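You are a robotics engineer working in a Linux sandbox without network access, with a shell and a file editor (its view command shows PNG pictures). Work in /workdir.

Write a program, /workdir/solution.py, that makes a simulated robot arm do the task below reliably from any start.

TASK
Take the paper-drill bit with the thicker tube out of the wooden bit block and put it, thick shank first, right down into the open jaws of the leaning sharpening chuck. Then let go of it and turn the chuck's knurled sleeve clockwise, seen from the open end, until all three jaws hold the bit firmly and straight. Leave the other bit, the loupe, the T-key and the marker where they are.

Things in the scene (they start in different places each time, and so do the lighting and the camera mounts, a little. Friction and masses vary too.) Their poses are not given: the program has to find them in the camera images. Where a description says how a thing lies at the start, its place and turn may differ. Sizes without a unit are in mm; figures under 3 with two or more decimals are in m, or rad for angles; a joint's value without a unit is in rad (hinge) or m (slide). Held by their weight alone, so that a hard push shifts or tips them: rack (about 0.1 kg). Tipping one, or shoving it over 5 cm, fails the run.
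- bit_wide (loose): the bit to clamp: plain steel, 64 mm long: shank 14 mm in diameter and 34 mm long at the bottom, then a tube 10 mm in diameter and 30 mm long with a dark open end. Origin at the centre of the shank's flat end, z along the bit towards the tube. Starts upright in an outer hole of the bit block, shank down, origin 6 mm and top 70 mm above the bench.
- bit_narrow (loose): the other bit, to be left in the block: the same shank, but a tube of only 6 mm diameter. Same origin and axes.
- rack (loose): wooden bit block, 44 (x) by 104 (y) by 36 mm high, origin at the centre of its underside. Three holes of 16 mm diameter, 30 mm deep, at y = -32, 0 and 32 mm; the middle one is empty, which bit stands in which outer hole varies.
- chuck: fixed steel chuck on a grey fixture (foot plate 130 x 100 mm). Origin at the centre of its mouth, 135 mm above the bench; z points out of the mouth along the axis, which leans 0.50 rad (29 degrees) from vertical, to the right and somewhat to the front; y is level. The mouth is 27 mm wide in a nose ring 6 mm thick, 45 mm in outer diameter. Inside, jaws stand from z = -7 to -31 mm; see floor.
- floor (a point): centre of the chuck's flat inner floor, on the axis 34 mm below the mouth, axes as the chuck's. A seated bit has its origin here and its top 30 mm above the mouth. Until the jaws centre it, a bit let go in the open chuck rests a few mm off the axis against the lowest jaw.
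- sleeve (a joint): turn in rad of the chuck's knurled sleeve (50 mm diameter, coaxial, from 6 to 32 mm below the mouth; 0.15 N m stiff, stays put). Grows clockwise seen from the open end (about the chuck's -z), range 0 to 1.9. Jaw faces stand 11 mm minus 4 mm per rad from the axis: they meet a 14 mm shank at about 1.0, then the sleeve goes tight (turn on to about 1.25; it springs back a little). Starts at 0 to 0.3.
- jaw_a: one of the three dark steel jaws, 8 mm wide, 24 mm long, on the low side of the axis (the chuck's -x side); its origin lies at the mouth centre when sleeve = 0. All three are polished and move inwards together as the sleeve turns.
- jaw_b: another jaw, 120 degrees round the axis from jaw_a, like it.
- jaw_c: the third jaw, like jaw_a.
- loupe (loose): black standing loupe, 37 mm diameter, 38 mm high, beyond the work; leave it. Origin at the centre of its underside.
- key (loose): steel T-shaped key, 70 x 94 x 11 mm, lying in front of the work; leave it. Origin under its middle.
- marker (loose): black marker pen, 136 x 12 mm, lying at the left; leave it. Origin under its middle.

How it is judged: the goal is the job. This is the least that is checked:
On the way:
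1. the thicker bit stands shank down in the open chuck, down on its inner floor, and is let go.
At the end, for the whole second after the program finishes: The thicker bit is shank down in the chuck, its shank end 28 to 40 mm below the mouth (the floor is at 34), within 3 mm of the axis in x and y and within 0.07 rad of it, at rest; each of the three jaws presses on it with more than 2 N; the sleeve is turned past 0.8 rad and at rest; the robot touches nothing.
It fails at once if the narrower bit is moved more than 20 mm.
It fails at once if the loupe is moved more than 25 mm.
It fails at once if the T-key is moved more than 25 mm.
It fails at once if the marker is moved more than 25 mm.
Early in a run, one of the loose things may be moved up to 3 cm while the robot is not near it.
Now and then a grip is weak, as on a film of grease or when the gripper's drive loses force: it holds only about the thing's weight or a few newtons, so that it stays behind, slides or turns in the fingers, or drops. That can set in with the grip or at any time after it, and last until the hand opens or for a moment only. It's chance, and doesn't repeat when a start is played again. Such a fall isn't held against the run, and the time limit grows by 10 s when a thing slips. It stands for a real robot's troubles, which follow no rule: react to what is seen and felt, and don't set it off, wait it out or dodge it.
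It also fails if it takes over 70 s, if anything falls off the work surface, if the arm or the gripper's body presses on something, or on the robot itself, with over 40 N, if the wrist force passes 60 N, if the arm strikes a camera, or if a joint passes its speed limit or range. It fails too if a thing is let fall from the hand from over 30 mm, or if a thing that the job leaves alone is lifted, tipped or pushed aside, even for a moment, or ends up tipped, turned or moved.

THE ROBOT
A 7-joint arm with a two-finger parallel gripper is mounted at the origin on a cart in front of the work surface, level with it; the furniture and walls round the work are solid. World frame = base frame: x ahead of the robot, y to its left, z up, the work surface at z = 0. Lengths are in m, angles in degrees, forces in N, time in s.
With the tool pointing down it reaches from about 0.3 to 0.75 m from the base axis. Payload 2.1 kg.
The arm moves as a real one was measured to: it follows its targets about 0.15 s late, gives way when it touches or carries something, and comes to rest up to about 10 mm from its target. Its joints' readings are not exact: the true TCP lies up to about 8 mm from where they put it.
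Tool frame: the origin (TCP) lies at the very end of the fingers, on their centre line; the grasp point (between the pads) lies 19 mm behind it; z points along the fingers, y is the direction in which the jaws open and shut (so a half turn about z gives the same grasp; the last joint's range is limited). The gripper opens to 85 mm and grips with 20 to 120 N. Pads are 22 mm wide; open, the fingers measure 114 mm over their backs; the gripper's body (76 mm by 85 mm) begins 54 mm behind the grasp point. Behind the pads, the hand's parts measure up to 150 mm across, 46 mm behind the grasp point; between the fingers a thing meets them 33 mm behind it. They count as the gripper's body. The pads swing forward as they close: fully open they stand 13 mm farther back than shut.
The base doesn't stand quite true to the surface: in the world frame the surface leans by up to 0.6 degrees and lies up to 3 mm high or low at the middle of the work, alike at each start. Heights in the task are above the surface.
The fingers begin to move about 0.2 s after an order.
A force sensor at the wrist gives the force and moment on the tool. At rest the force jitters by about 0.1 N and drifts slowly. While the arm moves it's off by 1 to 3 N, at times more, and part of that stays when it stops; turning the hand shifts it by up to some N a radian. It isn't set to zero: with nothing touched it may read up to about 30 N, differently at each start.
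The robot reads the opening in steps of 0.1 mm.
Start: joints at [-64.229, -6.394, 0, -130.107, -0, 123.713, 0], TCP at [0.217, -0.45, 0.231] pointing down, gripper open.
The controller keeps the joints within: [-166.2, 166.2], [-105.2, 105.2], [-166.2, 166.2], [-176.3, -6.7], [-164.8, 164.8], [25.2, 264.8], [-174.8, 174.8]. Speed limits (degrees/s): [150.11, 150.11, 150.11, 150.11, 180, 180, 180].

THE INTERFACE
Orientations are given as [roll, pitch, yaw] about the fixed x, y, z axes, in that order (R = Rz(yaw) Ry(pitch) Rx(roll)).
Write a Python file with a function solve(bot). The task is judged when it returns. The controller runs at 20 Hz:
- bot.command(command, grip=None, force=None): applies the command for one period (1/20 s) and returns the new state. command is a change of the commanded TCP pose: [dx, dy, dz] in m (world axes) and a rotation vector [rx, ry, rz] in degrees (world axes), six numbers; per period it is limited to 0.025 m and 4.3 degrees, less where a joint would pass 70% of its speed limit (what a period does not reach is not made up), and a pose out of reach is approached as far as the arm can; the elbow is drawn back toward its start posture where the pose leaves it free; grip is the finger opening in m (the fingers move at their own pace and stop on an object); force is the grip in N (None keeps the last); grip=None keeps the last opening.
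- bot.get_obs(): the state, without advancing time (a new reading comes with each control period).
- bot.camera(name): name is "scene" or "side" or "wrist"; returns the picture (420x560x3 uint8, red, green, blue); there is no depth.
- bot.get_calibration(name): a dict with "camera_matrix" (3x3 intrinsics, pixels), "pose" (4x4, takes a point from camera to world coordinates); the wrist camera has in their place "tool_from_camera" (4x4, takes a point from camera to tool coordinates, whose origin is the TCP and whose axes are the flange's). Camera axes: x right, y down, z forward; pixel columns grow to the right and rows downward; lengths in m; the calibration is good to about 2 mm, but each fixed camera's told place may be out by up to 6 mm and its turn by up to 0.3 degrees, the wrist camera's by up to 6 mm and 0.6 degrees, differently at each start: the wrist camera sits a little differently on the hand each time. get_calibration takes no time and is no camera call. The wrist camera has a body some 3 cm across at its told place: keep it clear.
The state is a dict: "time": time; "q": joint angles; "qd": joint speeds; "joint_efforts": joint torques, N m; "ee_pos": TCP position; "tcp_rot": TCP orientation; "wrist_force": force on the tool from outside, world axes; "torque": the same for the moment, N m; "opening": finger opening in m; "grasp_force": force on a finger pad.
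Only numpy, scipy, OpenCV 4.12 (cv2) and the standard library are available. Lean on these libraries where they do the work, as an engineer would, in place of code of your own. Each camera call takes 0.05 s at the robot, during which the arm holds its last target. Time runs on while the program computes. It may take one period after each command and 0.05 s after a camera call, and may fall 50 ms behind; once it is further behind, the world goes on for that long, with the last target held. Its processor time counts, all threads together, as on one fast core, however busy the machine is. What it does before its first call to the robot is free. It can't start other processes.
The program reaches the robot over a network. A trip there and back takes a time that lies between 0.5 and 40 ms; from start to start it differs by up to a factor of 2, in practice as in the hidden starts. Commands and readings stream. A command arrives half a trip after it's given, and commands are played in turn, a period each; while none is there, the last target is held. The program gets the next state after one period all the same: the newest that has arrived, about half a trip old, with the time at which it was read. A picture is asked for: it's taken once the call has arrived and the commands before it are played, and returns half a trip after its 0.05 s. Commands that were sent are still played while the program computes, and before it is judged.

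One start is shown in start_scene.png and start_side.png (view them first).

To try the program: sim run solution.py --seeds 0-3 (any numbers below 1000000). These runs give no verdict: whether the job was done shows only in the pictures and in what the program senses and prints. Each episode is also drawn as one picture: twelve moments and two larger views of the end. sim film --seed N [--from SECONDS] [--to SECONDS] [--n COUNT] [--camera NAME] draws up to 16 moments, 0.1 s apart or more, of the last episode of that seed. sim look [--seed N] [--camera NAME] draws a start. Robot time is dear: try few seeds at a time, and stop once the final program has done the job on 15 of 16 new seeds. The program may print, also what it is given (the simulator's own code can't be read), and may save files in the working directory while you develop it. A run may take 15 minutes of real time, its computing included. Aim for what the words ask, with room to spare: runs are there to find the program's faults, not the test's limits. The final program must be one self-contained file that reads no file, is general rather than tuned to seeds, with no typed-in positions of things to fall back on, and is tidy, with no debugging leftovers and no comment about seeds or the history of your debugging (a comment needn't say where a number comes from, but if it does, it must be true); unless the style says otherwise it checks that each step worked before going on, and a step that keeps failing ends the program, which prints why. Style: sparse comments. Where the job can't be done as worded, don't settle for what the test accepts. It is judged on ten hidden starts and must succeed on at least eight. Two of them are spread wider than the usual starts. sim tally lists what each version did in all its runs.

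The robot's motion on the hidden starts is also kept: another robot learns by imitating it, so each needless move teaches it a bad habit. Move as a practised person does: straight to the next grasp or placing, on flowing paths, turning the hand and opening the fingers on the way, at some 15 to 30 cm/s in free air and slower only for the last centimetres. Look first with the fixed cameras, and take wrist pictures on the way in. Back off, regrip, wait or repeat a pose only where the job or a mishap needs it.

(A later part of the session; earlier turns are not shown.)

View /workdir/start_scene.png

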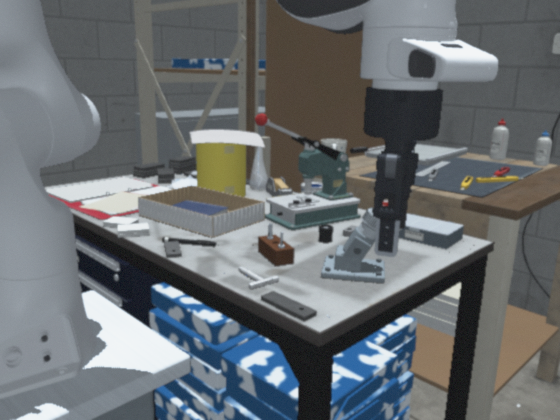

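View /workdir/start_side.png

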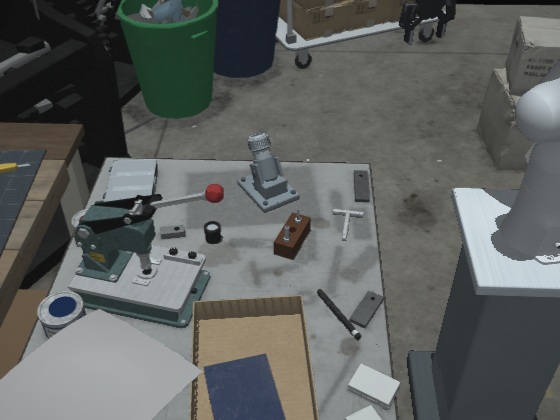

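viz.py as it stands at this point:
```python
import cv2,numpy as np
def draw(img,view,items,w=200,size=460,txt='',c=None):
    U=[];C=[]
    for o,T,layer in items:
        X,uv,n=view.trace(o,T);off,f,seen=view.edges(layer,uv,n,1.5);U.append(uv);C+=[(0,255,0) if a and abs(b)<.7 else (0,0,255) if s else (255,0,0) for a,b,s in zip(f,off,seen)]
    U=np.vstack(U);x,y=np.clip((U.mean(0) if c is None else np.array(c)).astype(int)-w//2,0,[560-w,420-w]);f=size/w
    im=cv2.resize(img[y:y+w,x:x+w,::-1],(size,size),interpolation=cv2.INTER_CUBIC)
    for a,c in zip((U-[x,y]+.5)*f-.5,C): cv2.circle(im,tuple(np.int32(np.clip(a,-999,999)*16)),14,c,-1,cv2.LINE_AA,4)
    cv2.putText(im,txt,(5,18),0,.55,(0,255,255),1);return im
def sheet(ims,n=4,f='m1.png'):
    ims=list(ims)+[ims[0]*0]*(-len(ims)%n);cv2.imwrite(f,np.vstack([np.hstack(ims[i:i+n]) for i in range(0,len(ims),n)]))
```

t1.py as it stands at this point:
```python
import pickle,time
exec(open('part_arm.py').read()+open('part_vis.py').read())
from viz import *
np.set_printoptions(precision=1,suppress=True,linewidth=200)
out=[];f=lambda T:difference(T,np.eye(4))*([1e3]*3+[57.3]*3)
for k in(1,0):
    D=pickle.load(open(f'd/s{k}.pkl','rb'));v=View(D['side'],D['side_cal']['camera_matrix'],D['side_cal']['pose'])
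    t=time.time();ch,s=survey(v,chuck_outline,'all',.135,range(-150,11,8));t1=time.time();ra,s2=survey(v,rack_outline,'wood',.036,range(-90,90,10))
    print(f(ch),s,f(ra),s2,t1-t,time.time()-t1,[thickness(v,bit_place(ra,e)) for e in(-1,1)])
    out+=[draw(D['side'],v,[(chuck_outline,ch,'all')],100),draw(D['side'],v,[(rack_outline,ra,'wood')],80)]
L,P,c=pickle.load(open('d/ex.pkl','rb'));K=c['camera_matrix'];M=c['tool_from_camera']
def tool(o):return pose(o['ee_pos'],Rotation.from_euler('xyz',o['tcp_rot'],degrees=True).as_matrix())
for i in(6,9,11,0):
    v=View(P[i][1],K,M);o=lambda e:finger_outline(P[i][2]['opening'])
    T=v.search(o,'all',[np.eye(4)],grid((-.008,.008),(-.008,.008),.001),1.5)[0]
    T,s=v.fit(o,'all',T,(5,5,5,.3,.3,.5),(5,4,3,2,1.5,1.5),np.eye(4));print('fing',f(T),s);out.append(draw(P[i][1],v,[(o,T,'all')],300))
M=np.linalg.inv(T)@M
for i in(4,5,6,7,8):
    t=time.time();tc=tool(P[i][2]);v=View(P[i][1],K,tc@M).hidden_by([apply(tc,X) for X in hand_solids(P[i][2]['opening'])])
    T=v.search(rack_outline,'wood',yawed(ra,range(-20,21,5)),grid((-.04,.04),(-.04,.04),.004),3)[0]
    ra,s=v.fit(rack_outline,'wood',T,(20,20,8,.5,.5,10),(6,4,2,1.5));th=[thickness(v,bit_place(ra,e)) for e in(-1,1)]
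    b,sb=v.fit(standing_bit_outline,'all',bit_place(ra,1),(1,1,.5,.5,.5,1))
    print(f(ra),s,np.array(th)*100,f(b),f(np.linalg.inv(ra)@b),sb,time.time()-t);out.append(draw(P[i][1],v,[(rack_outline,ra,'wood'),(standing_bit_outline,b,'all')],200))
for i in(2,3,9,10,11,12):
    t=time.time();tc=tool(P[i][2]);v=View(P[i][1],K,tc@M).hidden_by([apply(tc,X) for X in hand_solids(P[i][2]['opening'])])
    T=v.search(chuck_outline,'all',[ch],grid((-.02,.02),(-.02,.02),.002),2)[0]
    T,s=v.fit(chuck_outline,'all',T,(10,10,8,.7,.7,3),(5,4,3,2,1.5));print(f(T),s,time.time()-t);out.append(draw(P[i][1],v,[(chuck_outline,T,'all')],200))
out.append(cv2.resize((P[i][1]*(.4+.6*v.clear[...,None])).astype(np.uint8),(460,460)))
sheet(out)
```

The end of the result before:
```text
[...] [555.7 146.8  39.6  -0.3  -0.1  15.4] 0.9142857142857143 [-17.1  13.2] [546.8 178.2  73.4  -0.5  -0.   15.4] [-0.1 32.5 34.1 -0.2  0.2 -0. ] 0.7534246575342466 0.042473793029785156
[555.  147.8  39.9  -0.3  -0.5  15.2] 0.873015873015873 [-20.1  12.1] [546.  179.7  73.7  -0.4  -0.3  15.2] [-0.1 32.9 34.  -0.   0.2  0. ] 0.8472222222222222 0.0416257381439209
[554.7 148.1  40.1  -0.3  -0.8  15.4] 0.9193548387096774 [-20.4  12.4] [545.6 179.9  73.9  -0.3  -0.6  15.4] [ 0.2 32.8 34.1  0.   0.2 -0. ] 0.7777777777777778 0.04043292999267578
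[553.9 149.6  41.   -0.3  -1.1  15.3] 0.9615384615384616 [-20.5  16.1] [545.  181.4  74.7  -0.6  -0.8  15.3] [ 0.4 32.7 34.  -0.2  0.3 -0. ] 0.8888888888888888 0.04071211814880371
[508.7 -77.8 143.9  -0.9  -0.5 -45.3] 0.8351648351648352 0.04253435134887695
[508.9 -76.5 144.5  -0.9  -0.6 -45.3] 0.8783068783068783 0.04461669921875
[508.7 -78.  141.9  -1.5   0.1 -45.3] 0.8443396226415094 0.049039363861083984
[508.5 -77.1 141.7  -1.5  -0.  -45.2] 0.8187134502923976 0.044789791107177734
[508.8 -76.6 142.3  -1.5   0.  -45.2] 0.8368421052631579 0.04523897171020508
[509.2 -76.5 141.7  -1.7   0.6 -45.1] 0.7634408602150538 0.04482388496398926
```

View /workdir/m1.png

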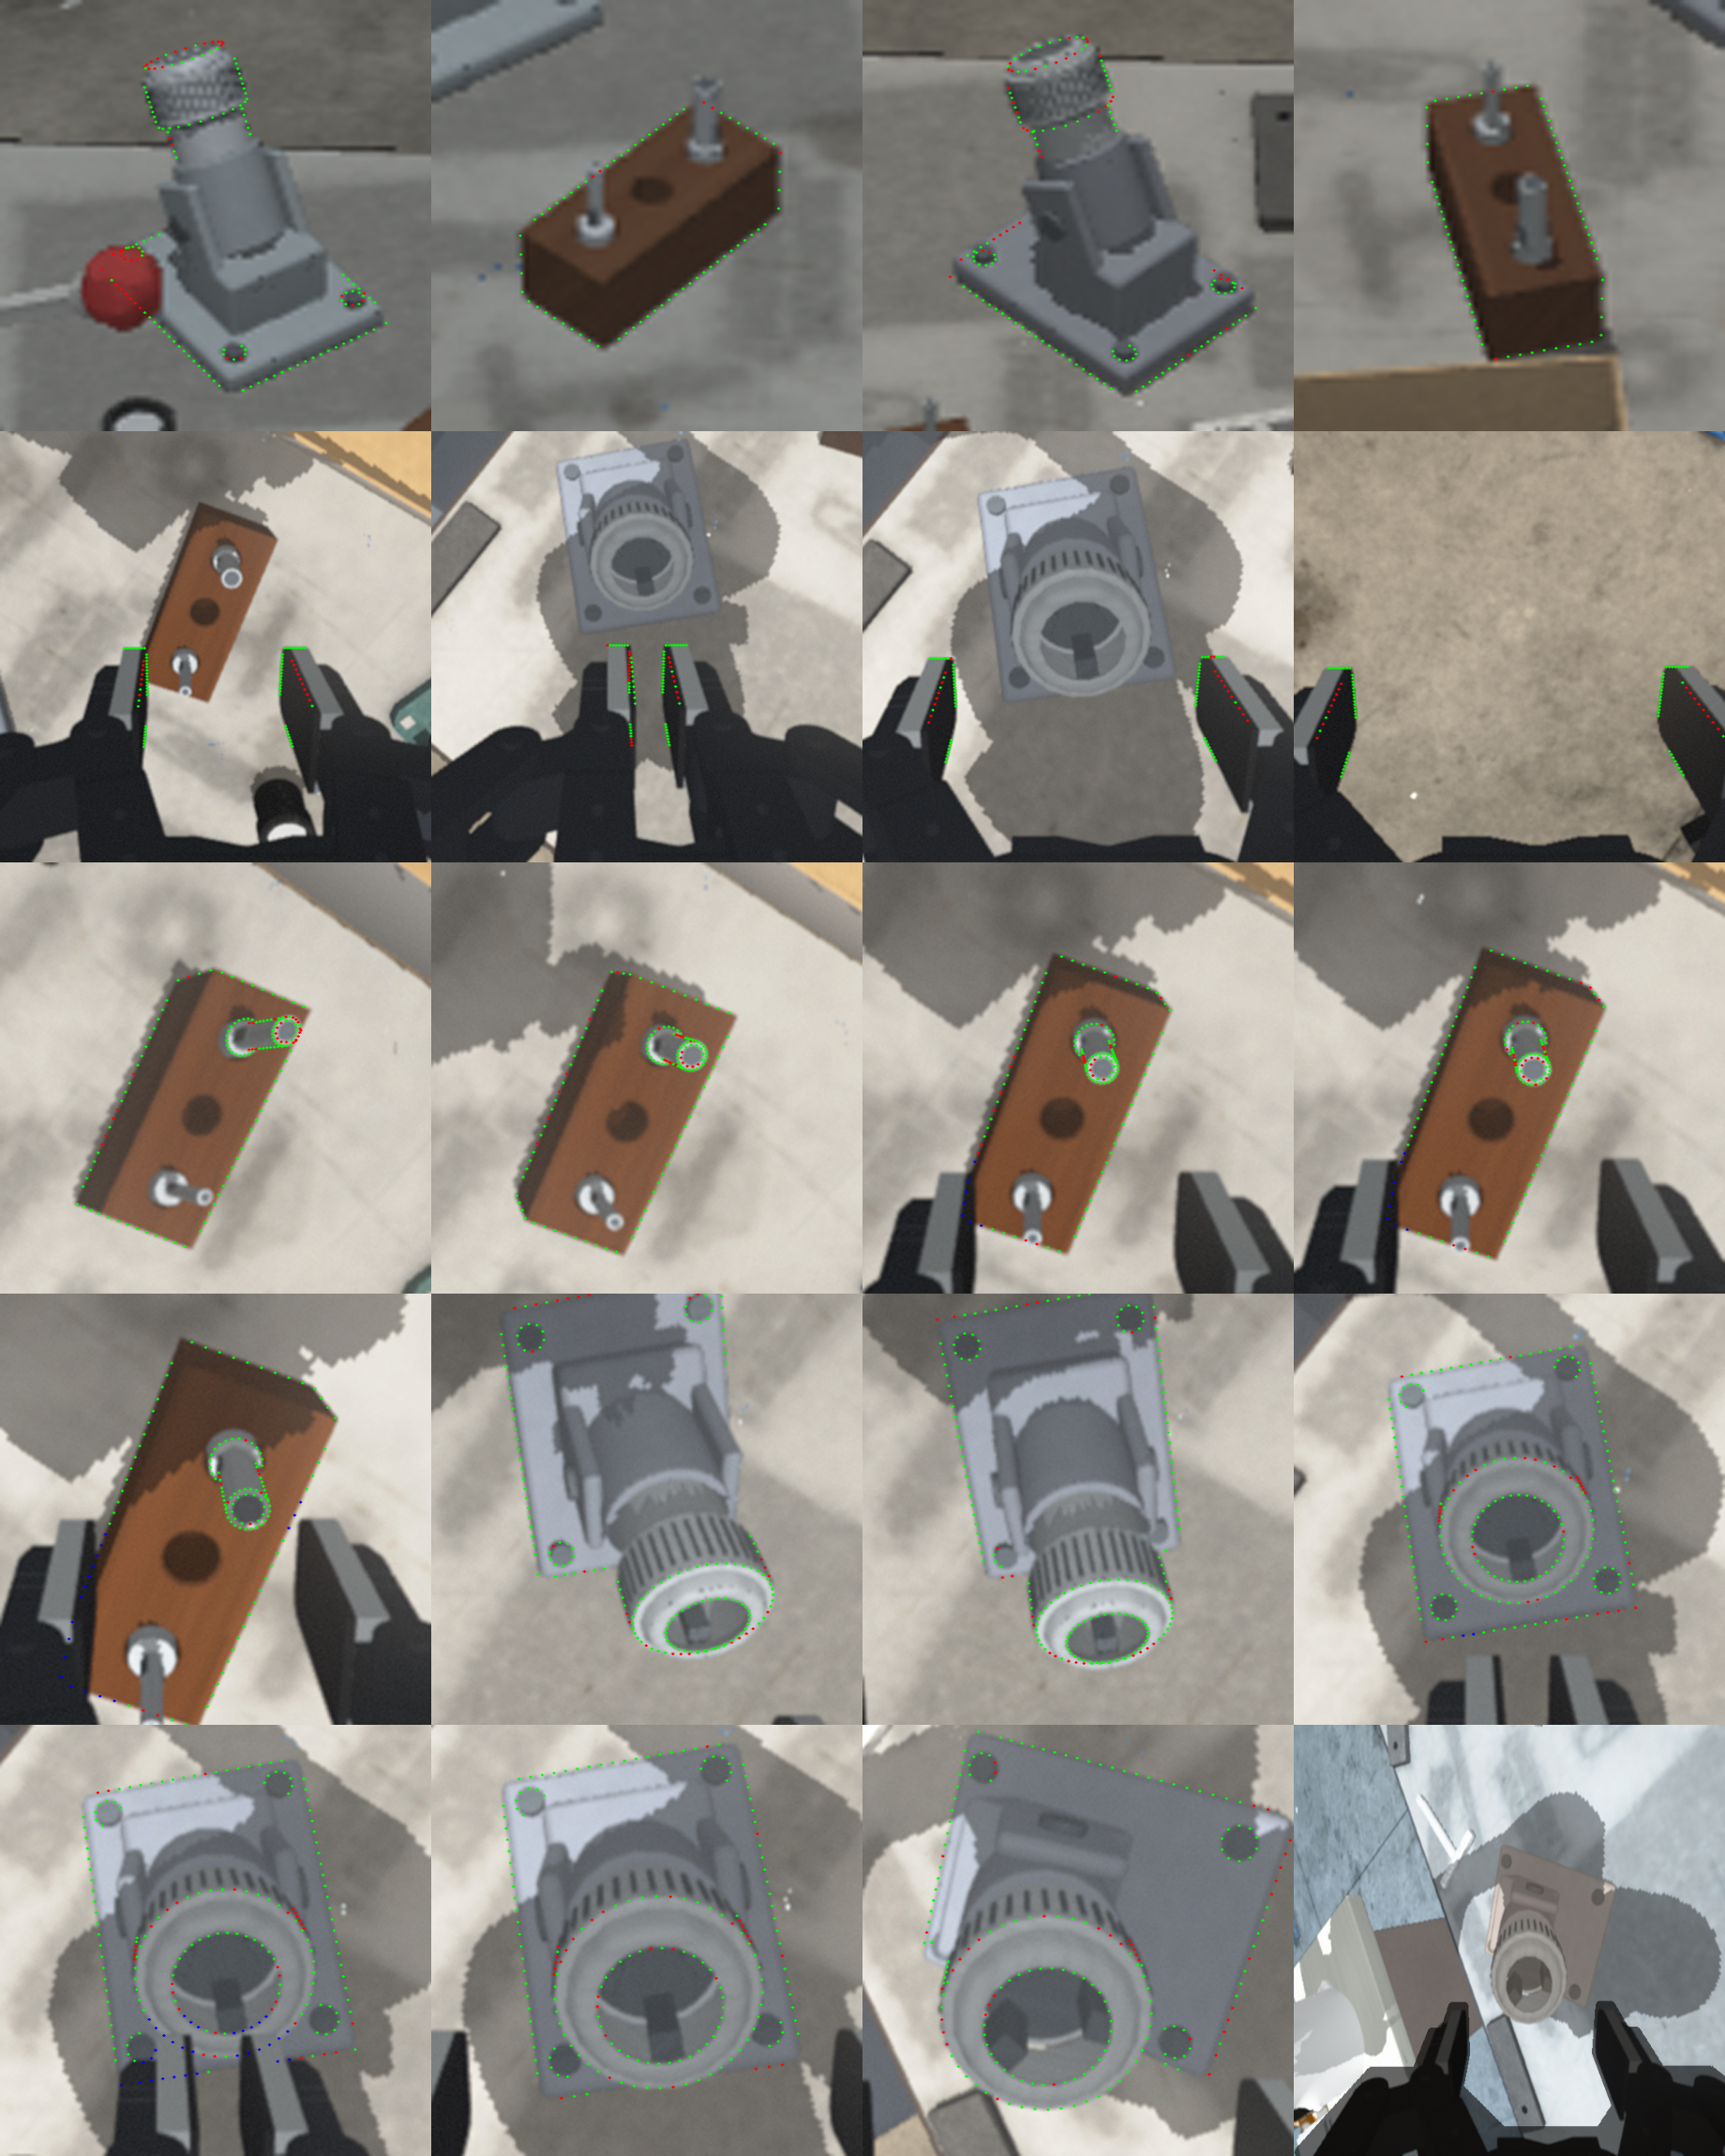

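```bash
cd /workdir; mkdir -p lk; for s in $(seq 0 59); do f=$(sim look --seed $s --camera side | awk '{print $2}'); mv $f lk/$s.png; done
cat > lkcal.py <<'E'
import pickle,cv2,numpy as np,glob
D=pickle.load(open('d/s1.pkl','rb'));K=D['side_cal']['camera_matrix'];T0=D['side_cal']['pose']
def prep(im):
    g=np.log(cv2.cvtColor(im,cv2.COLOR_RGB2GRAY).astype(np.float32)+20);return g-cv2.GaussianBlur(g,(0,0),8)
def cal(im):
    sift=cv2.SIFT_create(contrastThreshold=.01);m=np.zeros((420,560),np.uint8);cv2.fillConvexPoly(m,np.int32([(100,155),(372,160),(400,420),(10,420)]),1)
    u8=lambda i:np.uint8(np.clip(prep(i)*200+128,0,255))
    k0,d0=sift.detectAndCompute(u8(D['side']),m);k1,d1=sift.detectAndCompute(u8(im),None)
    M=[a for a,b in cv2.BFMatcher().knnMatch(d0,d1,2) if a.distance<.8*b.distance]
    a=np.array([k0[x.queryIdx].pt for x in M]);b=np.array([k1[x.trainIdx].pt for x in M])
    d=np.c_[a,np.ones(len(a))]@np.linalg.inv(K).T@T0[:3,:3].T;X=T0[:3,3]+d*((.005-T0[2,3])/d[:,2])[:,None]
    Ti=np.linalg.inv(T0);ok,r,t,inl=cv2.solvePnPRansac(X,b,K,None,cv2.Rodrigues(Ti[:3,:3])[0],Ti[:3,3].copy().reshape(3,1),True,500,1.2)
    T=np.eye(4);T[:3,:3]=cv2.Rodrigues(r)[0];T[:3,3]=t.ravel();return np.linalg.inv(T),len(inl)
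out={}
for f in glob.glob('lk/*.png'):
    im=cv2.imread(f)[...,::-1].copy();out[int(f[3:-4])]=(im,K,cal(im)[0])
pickle.dump(out,open('d/lk.pkl','wb'))
E
python3 lkcal.py
cat > t2.py <<'E'
import pickle,time
exec(open('part_arm.py').read()+open('part_vis.py').read())
from viz import *
np.set_printoptions(precision=1,suppress=True,linewidth=200)
out=[];f=lambda T:(difference(T,np.eye(4))*([1e3]*3+[57.3]*3))[[0,1,5]];G={}
for k,(im,K,T) in sorted(pickle.load(open('d/lk.pkl','rb')).items()):
    v=View(im,K,T);ch,s=survey(v,chuck_outline,'all',.135,range(-150,11,8));ra,s2=survey(v,rack_outline,'wood',.036,range(-90,90,10))
    a=ch[:3,:3]@LEAN[:,2];R=[]
    for so in(-.02,.045):
        w=ch[:3,3]+a*(so+.2804)-[0,0,.333];ax=w@a;R.append(np.hypot(np.sqrt(w@w-ax*ax)-.088,ax))
    print(k,f(ch),'%.2f'%s,f(ra),'%.2f'%s2,np.array([thickness(v,bit_place(ra,e)) for e in(-1,1)])*100,'reach',np.array(R)*1e3);G[k]=(ch,ra)
    out+=[draw(im,v,[(chuck_outline,ch,'all'),(rack_outline,ra,'wood')],190,240,str(k))]
sheet(out,8);pickle.dump(G,open('d/G.pkl','wb'))
E
OMP_NUM_THREADS=1 python3 t2.py
```

View /workdir/m1.png

```text
0 [ 687.  -131.5  -51. ] 0.76 [551.4  64.5 -38.7] 0.94 [-0.3 -6.3] reach [721.4 754.5]
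1 [503.6 -61.7 -43.9] 0.74 [545.4 158.3  15.7] 0.97 [-5.4 10. ] reach [536.2 573. ]
2 [ 532.7 -146.   -78.6] 0.71 [586.6 155.7 -13.4] 0.96 [ -2.5 -11.7] reach [537.3 565.4]
3 [ 591.3 -145.6  -62.6] 0.80 [488.5 155.4  -3.9] 0.99 [-7.5  9.5] reach [619.  651.1]
4 [ 545.7 -119.   -78. ] 0.82 [517.  132.5 -15.8] 0.97 [ 6.6 -9.4] reach [538.5 565.5]
5 [625.5 -83.9 -65.8] 0.82 [472.9 165.  -12.1] 0.63 [-12.    9.2] reach [624.  652.5]
6 [ 654.7 -158.5  -62.3] 0.79 [518.7  64.7 -37.8] 0.94 [-5.   3.4] reach [682.6 713.6]
7 [ 530.8 -186.   -68.3] 0.74 [623.1  51.3 -15.4] 0.97 [-6.2 10.9] reach [573.  605.8]
8 [ 673.6 -175.9  -52.7] 0.75 [544.3  65.8 -12.2] 0.93 [ 4.3 -8.8] reach [721.  754.8]
9 [ 615.4 -114.5  -51. ] 0.77 [446.2  65.9  -7.5] 0.97 [ 3.6 -8.7] reach [648.4 682.4]
10 [ 659.  -126.6  -78.2] 0.77 [591.4  78.3 -20.4] 0.97 [-3.7  6. ] reach [645.4 669.5]
11 [648.3 -48.8 -50.8] 0.69 [443.9 111.6  -2.2] 0.99 [ -2.7 -11.3] reach [663. 695.]
12 [ 679.1 -177.3  -75.3] 0.77 [589.4  29.2 -23.1] 0.96 [-7.3  6.1] reach [688.7 715. ]
13 [606.4 -98.5 -58.9] 0.75 [535.2 159.2  27.5] 0.97 [-8.4  8.1] reach [622.6 654.2]
14 [ 659.1 -172.9  -80.4] 0.78 [476.3  73.8 -13.7] 0.99 [-4.3  8.7] reach [658.7 683.3]
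15 [ 554.9 -163.4  -80.7] 0.80 [444.1  75.3 -24.3] 0.99 [-5.8  9.6] reach [560.7 587.8]
16 [469.8 -56.4 -61.5] 0.79 [639.7  88.5   2.9] 0.97 [ 3.8 -8.8] reach [476.6 509.8]
17 [ 630.  -127.   -67.6] 0.85 [472.6  74.7   4.6] 0.90 [-4.4  5.4] reach [639.1 668. ]
18 [ 556.  -177.4  -76.6] 0.83 [529.6  79.7   0.8] 0.99 [-7.4  7.5] reach [576.1 605.2]
19 [544.3 -89.3 -62.9] 0.75 [589.5  62.   16.2] 0.99 [-5.   6.9] reach [554.6 586.2]
20 [ 549.8 -187.8  -74.8] 0.75 [575.7 143.5  25.5] 0.97 [ 3.6 -5.5] reach [579.1 609.2]
21 [562.9 -84.4 -71.2] 0.74 [586.7 167.3  10.2] 0.90 [-7.9  9.5] reach [555.5 583.6]
22 [ 463.2 -105.6  -75.3] 0.81 [565.7  43.4 -13.4] 0.94 [-5.3  7.3] reach [463.6 494.1]
23 [ 584.4 -123.1  -48.6] 0.75 [615.6  55.  -40.8] 0.99 [ 0.1 -5.6] reach [624.8 660.1]
24 [ 541.5 -175.7  -61.9] 0.73 [595.6 101.3 -13.9] 0.97 [ 5.9 -8.2] reach [587.5 621.6]
25 [ 621.9 -167.1  -46.1] 0.63 [447.3  -7.4   6.4] 1.00 [-4.9  7.2] reach [677.8 713.6]
26 [ 647.7 -170.3  -68.8] 0.80 [535.   25.1   0.1] 0.97 [-7.4  9.2] reach [669.4 698.7]
27 [ 624.  -147.9  -73.4] 0.81 [495.3  57.2 -27.3] 0.99 [-5.7  6.6] reach [630.8 658.3]
28 [ 625.6 -170.   -63.3] 0.74 [635.5  69.6 -15.7] 0.99 [-4.7  5.8] reach [658.6 690.2]
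29 [ 592.3 -188.5  -71.6] 0.79 [572.5  33.2 -17.6] 0.99 [-4.7  6.1] reach [622.5 652.6]
30 [595.8 -89.7 -79.6] 0.70 [535.5 153.8  -2. ] 0.87 [  2.4 -12.8] reach [570.  593.7]
31 [ 683.3 -145.   -62.7] 0.74 [502.9 131.5  -0.4] 0.99 [-9.2 10.7] reach [704.1 734.1]
32 [643.6  -1.8 -61. ] 0.82 [467.   57.4 -13. ] 0.86 [ 6.2 -9. ] reach [631.4 658.6]
33 [ 668.5 -138.4  -64.7] 0.52 [503.8  71.8 -45.2] 0.94 [-3.5  5.1] reach [683.9 713.3]
34 [ 638.5 -160.5  -77.5] 0.84 [552.1 135.9   7.6] 0.80 [ 4.5 -9.8] reach [640.7 666.7]
35 [ 676.9 -168.4  -82.6] 0.72 [577.1  74.6   0.9] 1.00 [-3.6  7.7] reach [668.6 691.6]
36 [686.8 -17.4 -55.7] 0.75 [458.4  40.7  19.8] 0.97 [ 6.2 -7.2] reach [686.5 715.6]
37 [ 517.9 -135.1  -78.1] 0.64 [531.9 129.   -0.5] 0.97 [ 4.3 -8.9] reach [520.3 548.7]
38 [ 653.7 -149.1  -81.6] 0.79 [613.5  70.5 -33.8] 0.91 [-4.5  7.4] reach [642.2 665.7]
39 [ 623.  -111.7  -59.2] 0.77 [434.7  78.2  26. ] 0.99 [ 1.6 -5.6] reach [641.9 673.4]
40 [ 584.6 -107.7  -53.4] 0.84 [545.9 111.3 -22.4] 0.97 [-8.2  8.5] reach [613.7 647.6]
41 [671.7 -64.9 -60.2] 0.78 [497.5  49.5 -40. ] 0.94 [-1.6  2.5] reach [674. 703.]
42 [557.8 -82.9 -58.4] 0.78 [465.3 171.4  -6.5] 0.97 [  4.4 -10.1] reach [573.  605.5]
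43 [ 561.5 -148.6  -52.9] 0.77 [558.9 109.8   2.8] 0.99 [ 5.1 -8.2] reach [606.9 642.2]
44 [ 577.9 -187.   -74.3] 0.64 [525.8 173.6 -31.7] 0.83 [-5.5  8. ] reach [604.1 633.6]
45 [ 684.7 -100.2  -42.2] 0.55 [527.    8.7 -10.3] 0.93 [-10.3   3.3] reach [721.8 756.5]
46 [ 652.1 -165.2  -75.3] 0.80 [432.3 103.9   9.1] 0.93 [-7.6  8.9] reach [659.4 686.1]
47 [504.  -69.9 -77.9] 0.77 [584.9 113.   21.3] 0.97 [-4.4  8.2] reach [482.  508.7]
48 [617.  -86.2 -54.2] 0.70 [603.5 148.8 -21.1] 0.94 [ 7.1 -7.1] reach [637.  669.5]
49 [669.5 -91.7 -81.1] 0.74 [446.6 -19.  -12.8] 0.84 [-7.9  8.3] reach [637.2 658.5]
50 [ 689.3 -138.8  -66. ] 0.74 [628.9 162.1   6.1] 0.99 [-9.7 10.4] reach [700.9 729.4]
51 [ 631.2 -130.4  -80.7] 0.77 [595.3 126.  -22.7] 0.99 [ 5.3 -4.8] reach [615.4 639.1]
52 [ 701.3 -133.4  -60.2] 0.64 [494.8  22.4 -31.8] 0.96 [  2.3 -11.2] reach [720.8 750.9]
53 [ 630.8 -114.6  -80.2] 0.65 [500.1 100.4 -13.2] 0.94 [-4.4 11. ] reach [610.8 634.3]
54 [694.7 -31.5 -51.3] 0.80 [468.8 150.   -1.4] 0.99 [-6.7  8.2] reach [704.1 734.8]
55 [559.1 -62.1 -58.1] 0.73 [482.3 164.4 -33.3] 0.91 [-5.4  6.8] reach [568.6 600.6]
56 [612.8 -46.5 -77.8] 0.62 [604.8 164.8 -10.4] 0.97 [  4.7 -11.9] reach [578.  600.6]
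57 [ 682.6 -158.2  -52.7] 0.77 [512.5 105.   14.9] 0.94 [ 4.6 -8.1] reach [723.4 756.7]
58 [490.9  32.3 -74.3] 0.75 [592.4   3.3 -27.8] 0.96 [-0.7 -5.3] reach [448.5 472.3]
59 [ 522.  -135.5  -79.7] 0.78 [635.2 164.4  -3.4] 0.91 [-5.1  9.3] reach [521.3 549.1]
```

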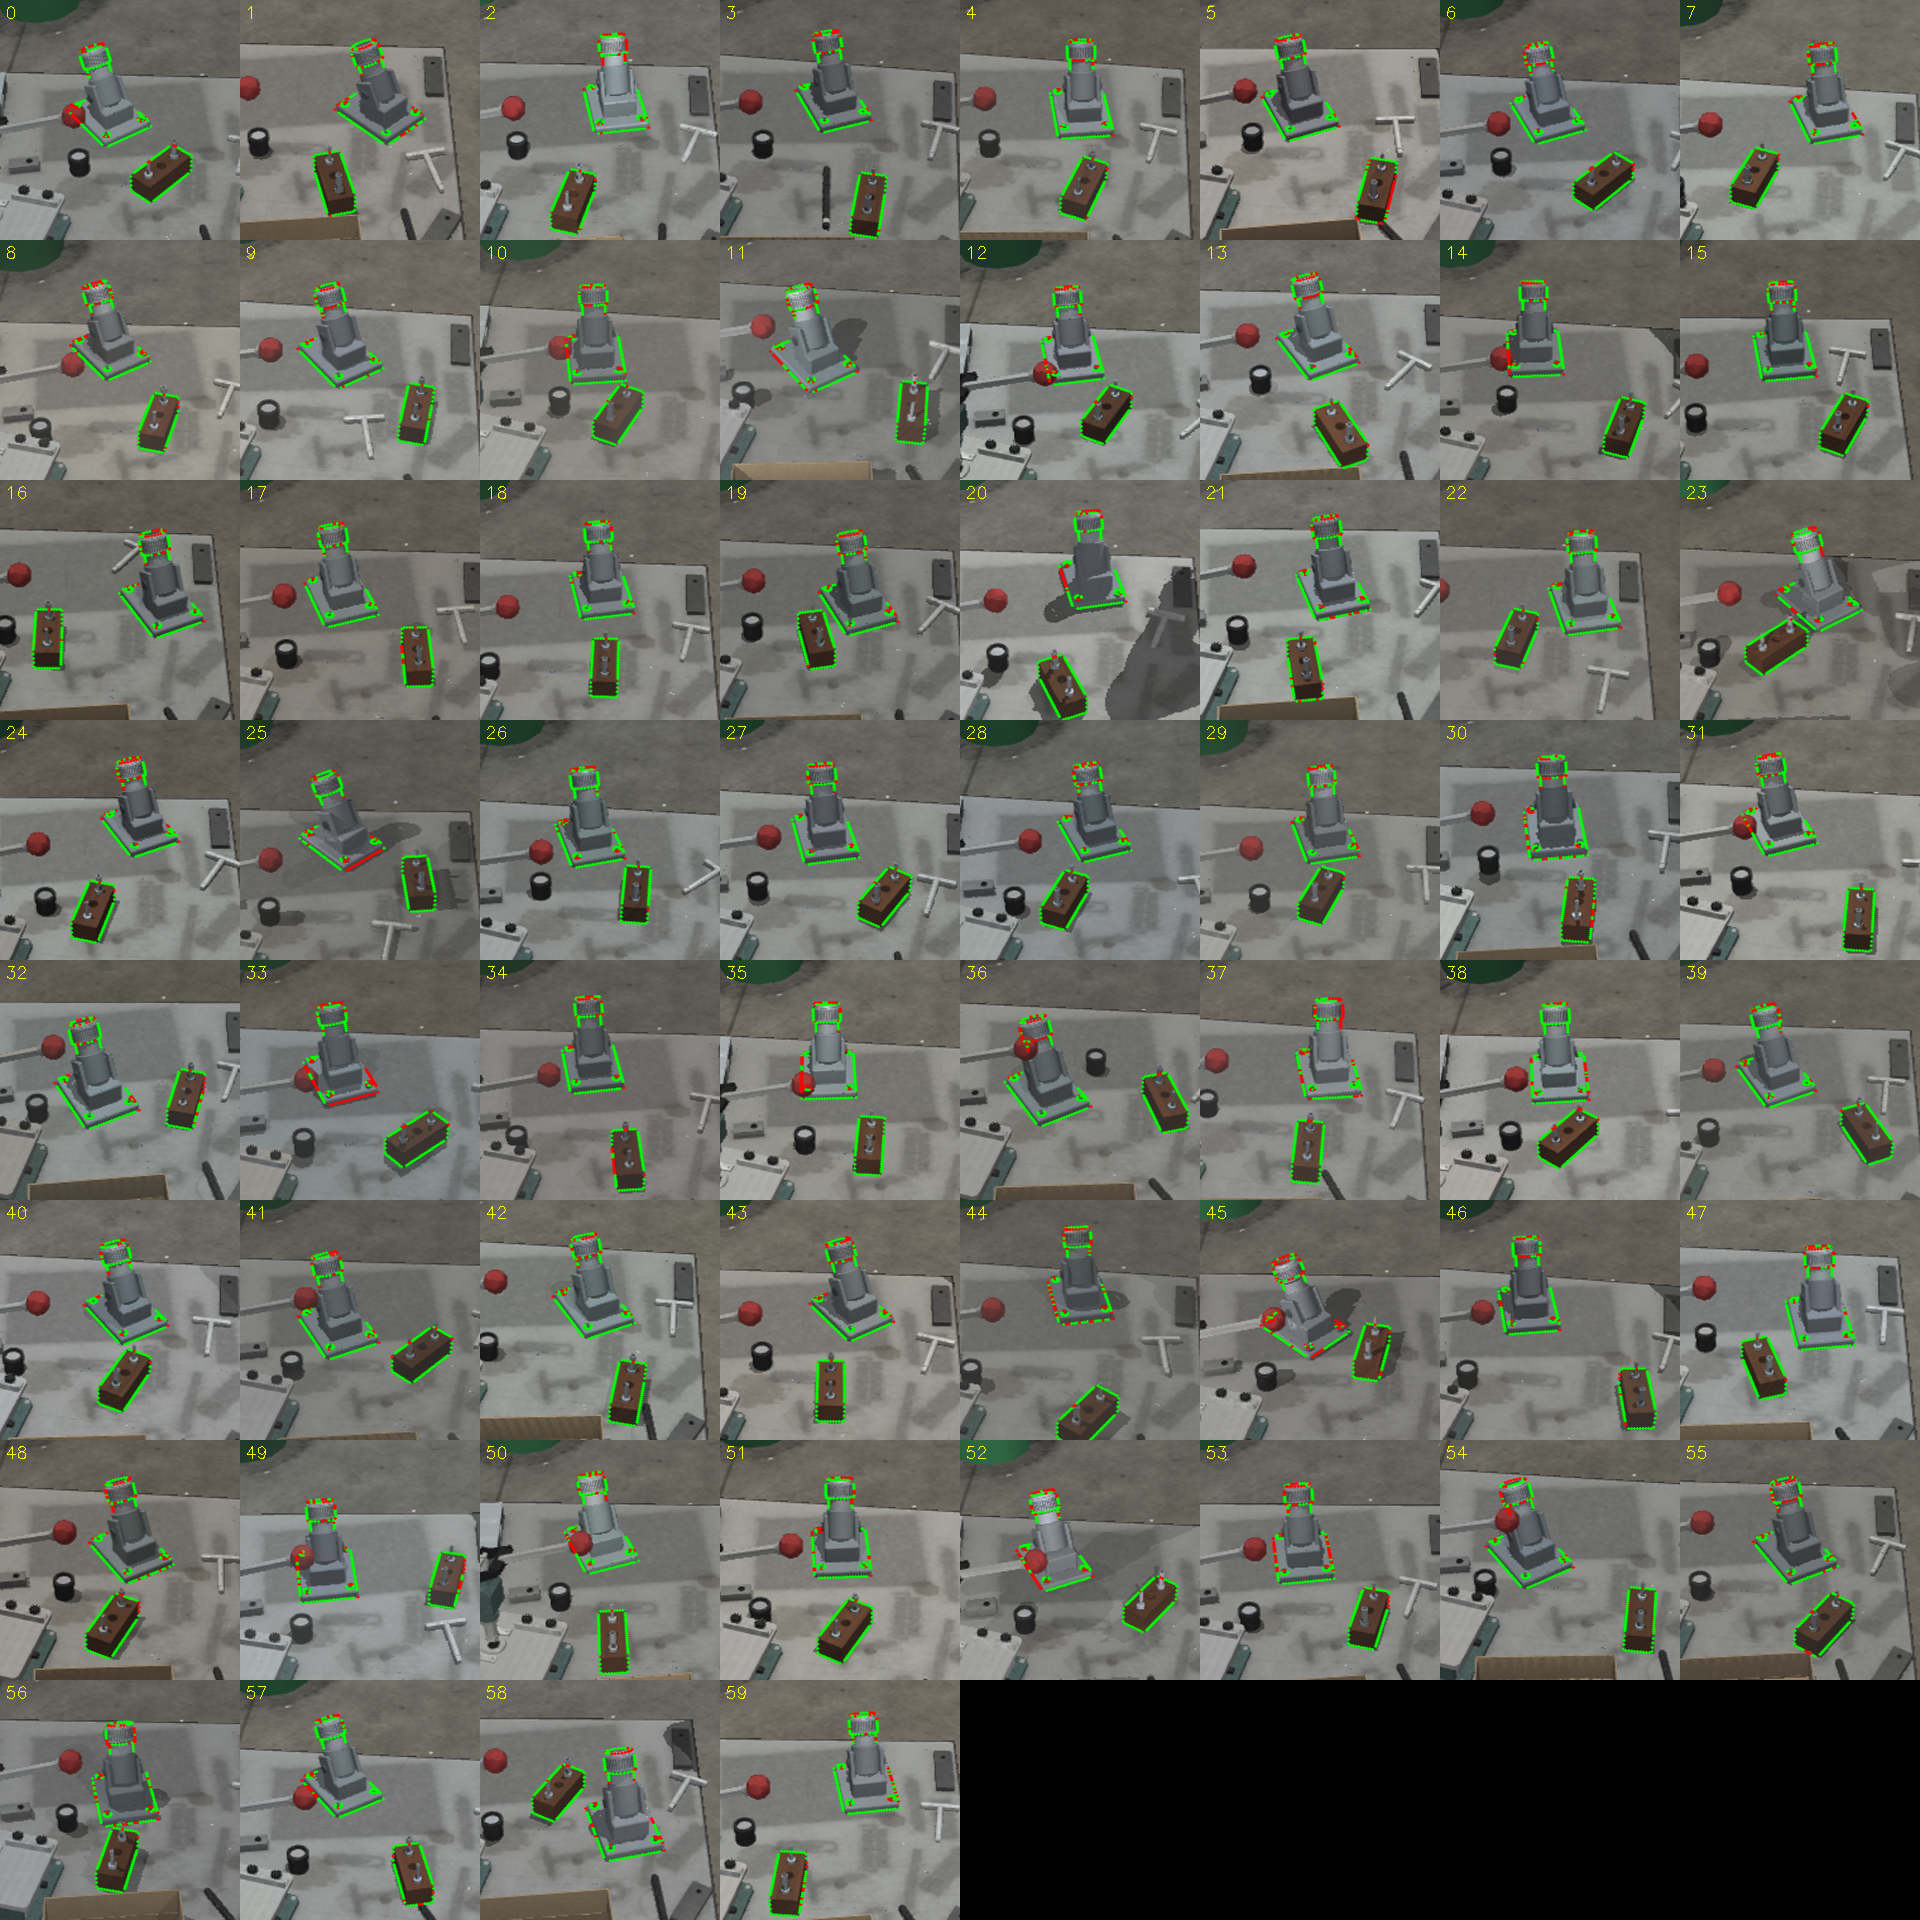

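```bash
cd /workdir; cat > part_job.py <<'E'


# ---------------------------------------------------------------- planning

GRASP_LEAN = np.radians(17)
SAFE_STRETCH = .69


def grip_pose(lean, depth=PIVOT * MM):
    """A thing's frame in the tool frame, the hand leaning from its axis towards the camera's side."""
    return pose((0, 0, -depth), turn(-lean * EY) @ np.diag([1., -1, -1]))


def hand_for(point, axis, heading, held):
    return pose(point, swing(EZ, axis) @ turn(heading * EZ)) @ np.linalg.inv(held)


def stretch(tcp):
    """Shoulder-to-wrist distance that a TCP pose needs; the straight arm spans 0.719."""
    w = apply(tcp, -.2804 * EZ) - .333 * EZ
    along = w @ tcp[:3, 2]
    return np.hypot(np.sqrt(w @ w - along ** 2) - .088, along)


def clearance(tcp, obstacles):
    """Least gap between hand and camera, on their way in along the fingers, and a list of (centre, radius)."""
    balls = np.array([(0, 20, -15, 14), (0, -20, -15, 14), (0, 38, -60, 26), (0, -38, -60, 26), (0, 0, -110, 50),
                      (-76, 14, -141, 28), (-40, 7, -150, 25), (0, 0, -180, 50), (50, 50, -210, 30)]) * MM
    centres = np.array([apply(tcp, balls[:, :3] - back * EZ) for back in (0, .04, .08)])
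    return min((np.linalg.norm(centres - c, axis=2) - balls[:, 3]).min() - r for c, r in obstacles)


# ---------------------------------------------------------------- the job

class Job:
    def __init__(self, bot):
        self.bot, self.arm = bot, Arm(bot)
        wrist = bot.get_calibration("wrist")
        self.K, self.mount = wrist["camera_matrix"], wrist["tool_from_camera"]
        self.held = None

    def run(self):
        self.calibrate_wrist()
        self.survey_bench()
        self.pick_from_rack()
        self.carry()
        self.insert()
        self.release()
        self.tighten()
        self.withdraw()

    # seeing

    def picture(self, name):
        image = self.bot.camera(name)
        self.arm.update(self.bot.get_obs())
        return image

    def fixed_view(self, name):
        calibration = self.bot.get_calibration(name)
        return View(self.picture(name), calibration["camera_matrix"], calibration["pose"])

    def wrist_view(self):
        tcp, opening = self.arm.tcp, self.arm.obs["opening"]
        view = View(self.picture("wrist"), self.K, tcp @ self.mount)
        return view.hidden_by([apply(tcp, X) for X in hand_solids(opening)]), tcp

    def glances(self, target, distances, look):
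        """A watcher that looks each time the hand comes within one more of these distances of its target."""
        due = list(distances)

        def watch():
            gap = np.linalg.norm(target()[:3, 3] - self.arm.tcp[:3, 3])
            if due and gap < due[0]:
                due[:] = [d for d in due if d < gap]
                look()
        return watch

    def calibrate_wrist(self):
        """Find where the camera really sits from how it sees the pads."""
        view = View(self.picture("wrist"), self.K, self.mount)
        outline = lambda eye: finger_outline(self.arm.obs["opening"])
        starts = view.search(outline, "all", [pose(z * EZ) for z in (-.005, 0, .005)],
                             grid((-.008, .008), (-.008, .008), .001), 1.5, 3)
        fits = [view.fit(outline, "all", T, (5, 5, 5, .3, .3, .5), (4, 3, 2, 1.5, 1.5), np.eye(4)) for T in starts]
        tool, support = max(fits, key=lambda f: f[1])
        if support < .5:
            raise Failure("the wrist camera can't make out the fingers")
        self.mount = np.linalg.inv(tool) @ self.mount

    def survey_bench(self):
        view = self.fixed_view("side")
        self.chuck, chuck_support = survey(view, chuck_outline, "all", .135, range(-126, 0, 8))
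        self.rack, rack_support = survey(view, rack_outline, "wood", .036, range(-90, 90, 10))
        if chuck_support < .4 or rack_support < .5:
            raise Failure("the chuck or the bit block isn't to be seen")
        self.level = self.chuck
        self.votes = np.array([thickness(view, bit_place(self.rack, end)) for end in (-1, 1)]) / 3
        self.top = bit_place(self.rack, self.wide_end)
        self.heading = np.arctan2(self.mouth[1], self.mouth[0]) + np.radians(20)

    @property
    def wide_end(self):
        return 2 * self.votes.argmax() - 1

    @property
    def mouth(self):
        return self.chuck[:3, 3]

    @property
    def axis(self):
        return self.chuck[:3, :3] @ LEAN[:, 2]

    def see_rack(self):
        view, _ = self.wrist_view()
        level = pose(self.rack[:3, 3], swing(self.rack[:3, 2], EZ) @ self.rack[:3, :3])
        start, = view.search(rack_outline, "wood", yawed(level, range(-18, 19, 6)),
                             grid((-.044, .044), (-.044, .044), .004), 3)
        rack, support = view.fit(rack_outline, "wood", start, (20, 20, 8, .5, .5, 10), (6, 4, 2, 1.5))
        self.bit_seen = False
        if support < .5:
            return
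        self.rack = rack
        self.votes += [thickness(view, bit_place(rack, end)) for end in (-1, 1)]
        self.top, support = view.fit(standing_bit_outline, "all", bit_place(rack, self.wide_end), (1, 1, .3, .7, .7, 1))
        self.bit_seen = support > .4

    def see_held(self, view, tcp):
        expected = tcp @ self.held
        bit, support = view.fit(bit_outline, "all", expected, (1, .3, 1, .3, 1.5, .1))
        self.held = np.linalg.inv(tcp) @ bit

    def see_chuck(self):
        view, tcp = self.wrist_view()
        if self.held is not None:
            self.see_held(view, tcp)
            view = view.hidden_by([apply(tcp @ self.held, barrel(7, -TIP, PIVOT))])
        start, = view.search(chuck_outline, "all", [pose(self.mouth, self.level[:3, :3])],
                             grid((-.018, .018), (-.018, .018), .0015, view.camera[:3, :2].T), 2)
        chuck, support = view.fit(chuck_outline, "all", start, (10, 10, 10, .7, .7, 3), (5, 4, 3, 2, 1.5))
        self.chuck_seen = support > .45
        if self.chuck_seen:
            self.chuck = chuck

    # fetching the bit

    def holding(self):
        return .007 < self.arm.obs["opening"] < .016

    def close(self, squeeze):
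        arm, openings = self.arm, []
        arm.grip, arm.squeeze = 0., squeeze

        def stopped():
            openings.append(arm.obs["opening"])
            return len(openings) > 5 and openings[0] - openings[-1] > .003 and openings[-3] - openings[-1] < .0005
        arm.wait(stopped, 1.5)

    def chuck_balls(self):
        return [(self.mouth - self.axis * depth, radius) for depth, radius in ((.018, .031), (.06, .04), (.1, .05))]

    def pick_from_rack(self):
        arm, held = self.arm, grip_pose(GRASP_LEAN)
        hand = lambda heading: hand_for(self.top[:3, 3] - PIVOT * MM * EZ, EZ, heading, held)
        heading = max((self.heading + np.radians(a) for a in (0, -20, 20, -40, 40, -60, 60, -80, 80, -100)),
                      key=lambda h: min(clearance(hand(h), self.chuck_balls()), .025))
        back = lambda d: lambda: hand(heading) @ pose(-d * EZ)
        watch = self.glances(back(0), (.2, .13, .085, .05), self.see_rack)
        arm.grip, arm.squeeze = .036, 40
        arm.go(back(.14), .28, watch=watch)
        arm.go(back(.045), .15, watch=watch)
        arm.go(back(0), .06, watch=watch)
        arm.wait(lambda: arm.arrived(.002), 1.)
        self.close(40)
        self.held = np.linalg.inv(arm.tcp) @ pose(self.top[:3, 3] - PIVOT * MM * EZ, arm.lead[:3, :3] @ held[:3, :3])
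        self.held[1, 3] = 0
        arm.go(pose(.038 * EZ) @ arm.lead, .06)

    # placing it

    def over_chuck(self, gap):
        """The hand's pose with the shank's end this far above the mouth."""
        return hand_for(self.mouth + self.axis * (gap + TIP * MM), self.axis, self.heading, self.held)

    def tip(self):
        """Height of the shank's end above the mouth, and its distance from the axis."""
        d = apply(self.arm.tcp @ self.held, -TIP * MM * EZ) - self.mouth
        return d @ self.axis, np.linalg.norm(np.cross(d, self.axis))

    def carry(self):
        arm = self.arm
        tip = apply(arm.lead @ self.held, -TIP * MM * EZ)
        height = max(.105, .183 - .27 * np.linalg.norm((self.mouth + .055 * self.axis - tip)[:2]))
        arm.go(arm.lead @ pose(EZ * (height - tip[2]) / arm.lead[2, 2]), .2)
        watch = self.glances(lambda: self.over_chuck(0), (.1,), self.see_chuck)
        arm.go(lambda: self.over_chuck(.055), .24, watch=watch)

    def insert(self):
        arm = self.arm
        watch = self.glances(lambda: self.over_chuck(0), (.065, .042, .026), self.see_chuck)
        arm.go(lambda: self.over_chuck(.008), .055, watch=watch)
        arm.wait(lambda: watch() or (self.tip()[1] < .0015 and self.tip()[0] < .024), 1.5)
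        forces = deque([arm.obs["wrist_force"]], 20)

        def touched():
            forces.append(arm.obs["wrist_force"])
            return (forces[-1] - np.median(forces, 0)) @ self.axis > 5
        if arm.go(self.over_chuck(-.027), .045, watch=touched) and arm.go(self.over_chuck(-.04), .022, watch=touched):
            arm.wait(touched, .4)
        print("tip", self.tip(), arm.time)
        arm.halt()

    def on_sleeve(self, lean, heading, depth=.018):
        return hand_for(self.mouth - depth * self.axis, self.axis, heading, grip_pose(lean, 0))

    def release(self):
        arm = self.arm
        arm.yielding, arm.grip = True, .068
        arm.wait(lambda: arm.obs["opening"] > .025, 1.)
        arm.yielding, self.held = False, None
        self.see_chuck()

    def tighten(self):
        arm = self.arm
        lean = next((a for a in np.radians(range(0, 20, 2)) if all(
            stretch(self.on_sleeve(a, self.heading - t)) < SAFE_STRETCH for t in (0, .6, 1.2))), np.radians(20))
        arm.go(self.on_sleeve(lean, self.heading), .06, .6)
        arm.wait(lambda: arm.arrived(.002), 1.)
        arm.yielding = True
        self.close(60)
        start, base = arm.tcp, arm.obs["torque"]
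        about = lambda a: pose(self.mouth, turn(-a * self.axis)) @ pose(-self.mouth)
        lead = arm.lead
        for a in np.arange(.025, 1.5, .025):
            arm.lead = about(a) @ lead
            arm.step()
            if (arm.obs["torque"] - base) @ self.axis > 1.3:
                break
        arm.wait(lambda: False, .4)
        print("lean", lean, "turned", difference(arm.tcp, start)[3:] @ -self.axis)

    def withdraw(self):
        arm = self.arm
        arm.halt()
        arm.grip = .075
        arm.wait(lambda: arm.obs["opening"] > .058, 1.)
        arm.yielding = False
        arm.go(pose(.05 * self.axis) @ arm.lead, .12)
        arm.wait(lambda: arm.arrived(.005), .7)
        self.see_chuck()


def solve(bot):
    try:
        Job(bot).run()
    except Failure as reason:
        print("Stopped:", reason)
E
cat > part_dev.py <<'E'


import pickle as _p, os as _os, traceback as _tb
_LOG={'obs':[],'pics':[],'fits':[],'marks':[],'cal':{}}
class _Proxy:
    def __init__(s,b): s.b=b
    def get_obs(s): return s.b.get_obs()
    def get_calibration(s,n): c=_LOG['cal'][n]=s.b.get_calibration(n); return c
    def command(s,c,grip=None,force=None):
        o=s.b.command(c,grip=grip,force=force); a=_J[0].arm
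        _LOG['obs'].append((o,a.sent,a.ref,a.expected,grip)); return o
    def camera(s,n):
        a=s.b.get_obs(); im=s.b.camera(n); _LOG['pics'].append((n,im,a,s.b.get_obs())); return im
_J=[]
_fit=View.fit
def _f(self,outline,layer,T,*a,**k):
    r=_fit(self,outline,layer,T,*a,**k)
    _LOG['fits'].append((len(_LOG['pics'])-1,outline.__name__,layer,self.K,self.camera,self.clear,T,r[0],r[1])); return r
View.fit=_f
def _wrap(n,f):
    def g(self,*a,**k):
        _LOG['marks'].append((n,self.arm.time,len(_LOG['obs']))); return f(self,*a,**k)
    return g
for _n in ('pick_from_rack','pick_from_bench','find_fallen','carry','insert','release','tighten','withdraw','close','turn_sleeve'):
    if hasattr(Job,_n): setattr(Job,_n,_wrap(_n,getattr(Job,_n)))
_init=Job.__init__
def _i(self,b): _J.append(self); _init(self,b)
Job.__init__=_i
_solve=solve
def solve(bot):
    try: _solve(_Proxy(bot))
    except Exception: print(_tb.format_exc())
    _LOG['job']={k:v for k,v in vars(_J[0]).items() if isinstance(v,(np.ndarray,float,int))}
    c=bot.get_calibration('side')['pose']; name='%06d'%(int(abs(c[:3].sum())*1e9)%1000000)
    print('log',name,' '.join('%s@%.1f'%m[:2] for m in _LOG['marks']))
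    _p.dump(_LOG,open('/workdir/d/r%s.pkl'%name,'wb'))
E
cat > mk.sh <<'E'
cat part_arm.py part_vis.py part_job.py > solution.py; cat solution.py part_dev.py > dev.py
E
sh mk.sh; python3 - <<'E'
from solution import *
import pickle
np.set_printoptions(precision=0,suppress=True,linewidth=200)
G=pickle.load(open('d/G.pkl','rb'));rows=[]
for k,(ch,ra) in G.items():
    j=Job.__new__(Job);j.chuck=ch;j.heading=np.arctan2(j.mouth[1],j.mouth[0])+np.radians(20);j.held=grip_pose(GRASP_LEAN)
    lean=next((a for a in np.radians(range(0,20,2)) if all(stretch(j.on_sleeve(a,j.heading-t))<SAFE_STRETCH for t in(0,.6,1.2))),1)
    cl=[];ball=[]
    for e in(-1,1):
        hand=lambda h:hand_for(bit_place(ra,e)[:3,3]-PIVOT*MM*EZ,EZ,h,j.held)
        a=max((0,-20,20,-40,40,-60,60,-80,80,-100),key=lambda a:min(clearance(hand(j.heading+np.radians(a)),j.chuck_balls()),.025));h=j.heading+np.radians(a)
        cl+=[a,clearance(hand(h),j.chuck_balls())*1e3];ball.append(clearance(hand(h),[([.659,.236,.29],.018)])*1e3)
    r=np.array([k,stretch(j.over_chuck(.055))*1e3,np.degrees(lean),*cl,min(ball)])
    if r[1]>670 or r[3] or r[5] or r[-1]<50:print(r)
E
```

```text
[  0. 707.  10.   0.  98.   0. 106. 149.]
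[  8. 708.  10.   0. 111.   0. 153. 155.]
[ 19. 541.   0. -80.  28.   0.  50.  94.]
[ 31. 685.   6.   0. 165.   0. 211. 155.]
[ 45. 711.  10.   0.  65.   0.  77. 211.]
[ 50. 679.   4.   0. 124.   0. 185.  43.]
[ 52. 701.  10.   0. 145.   0. 134. 217.]
[ 54. 686.   6.   0. 144.   0. 171. 166.]
[ 57. 710.  10.   0. 142.   0. 199. 172.]
[ 58. 424.   0.  60.  35.  60.  26. 174.]
[ 59. 502.   0.   0. 144.   0. 200.  31.]
```

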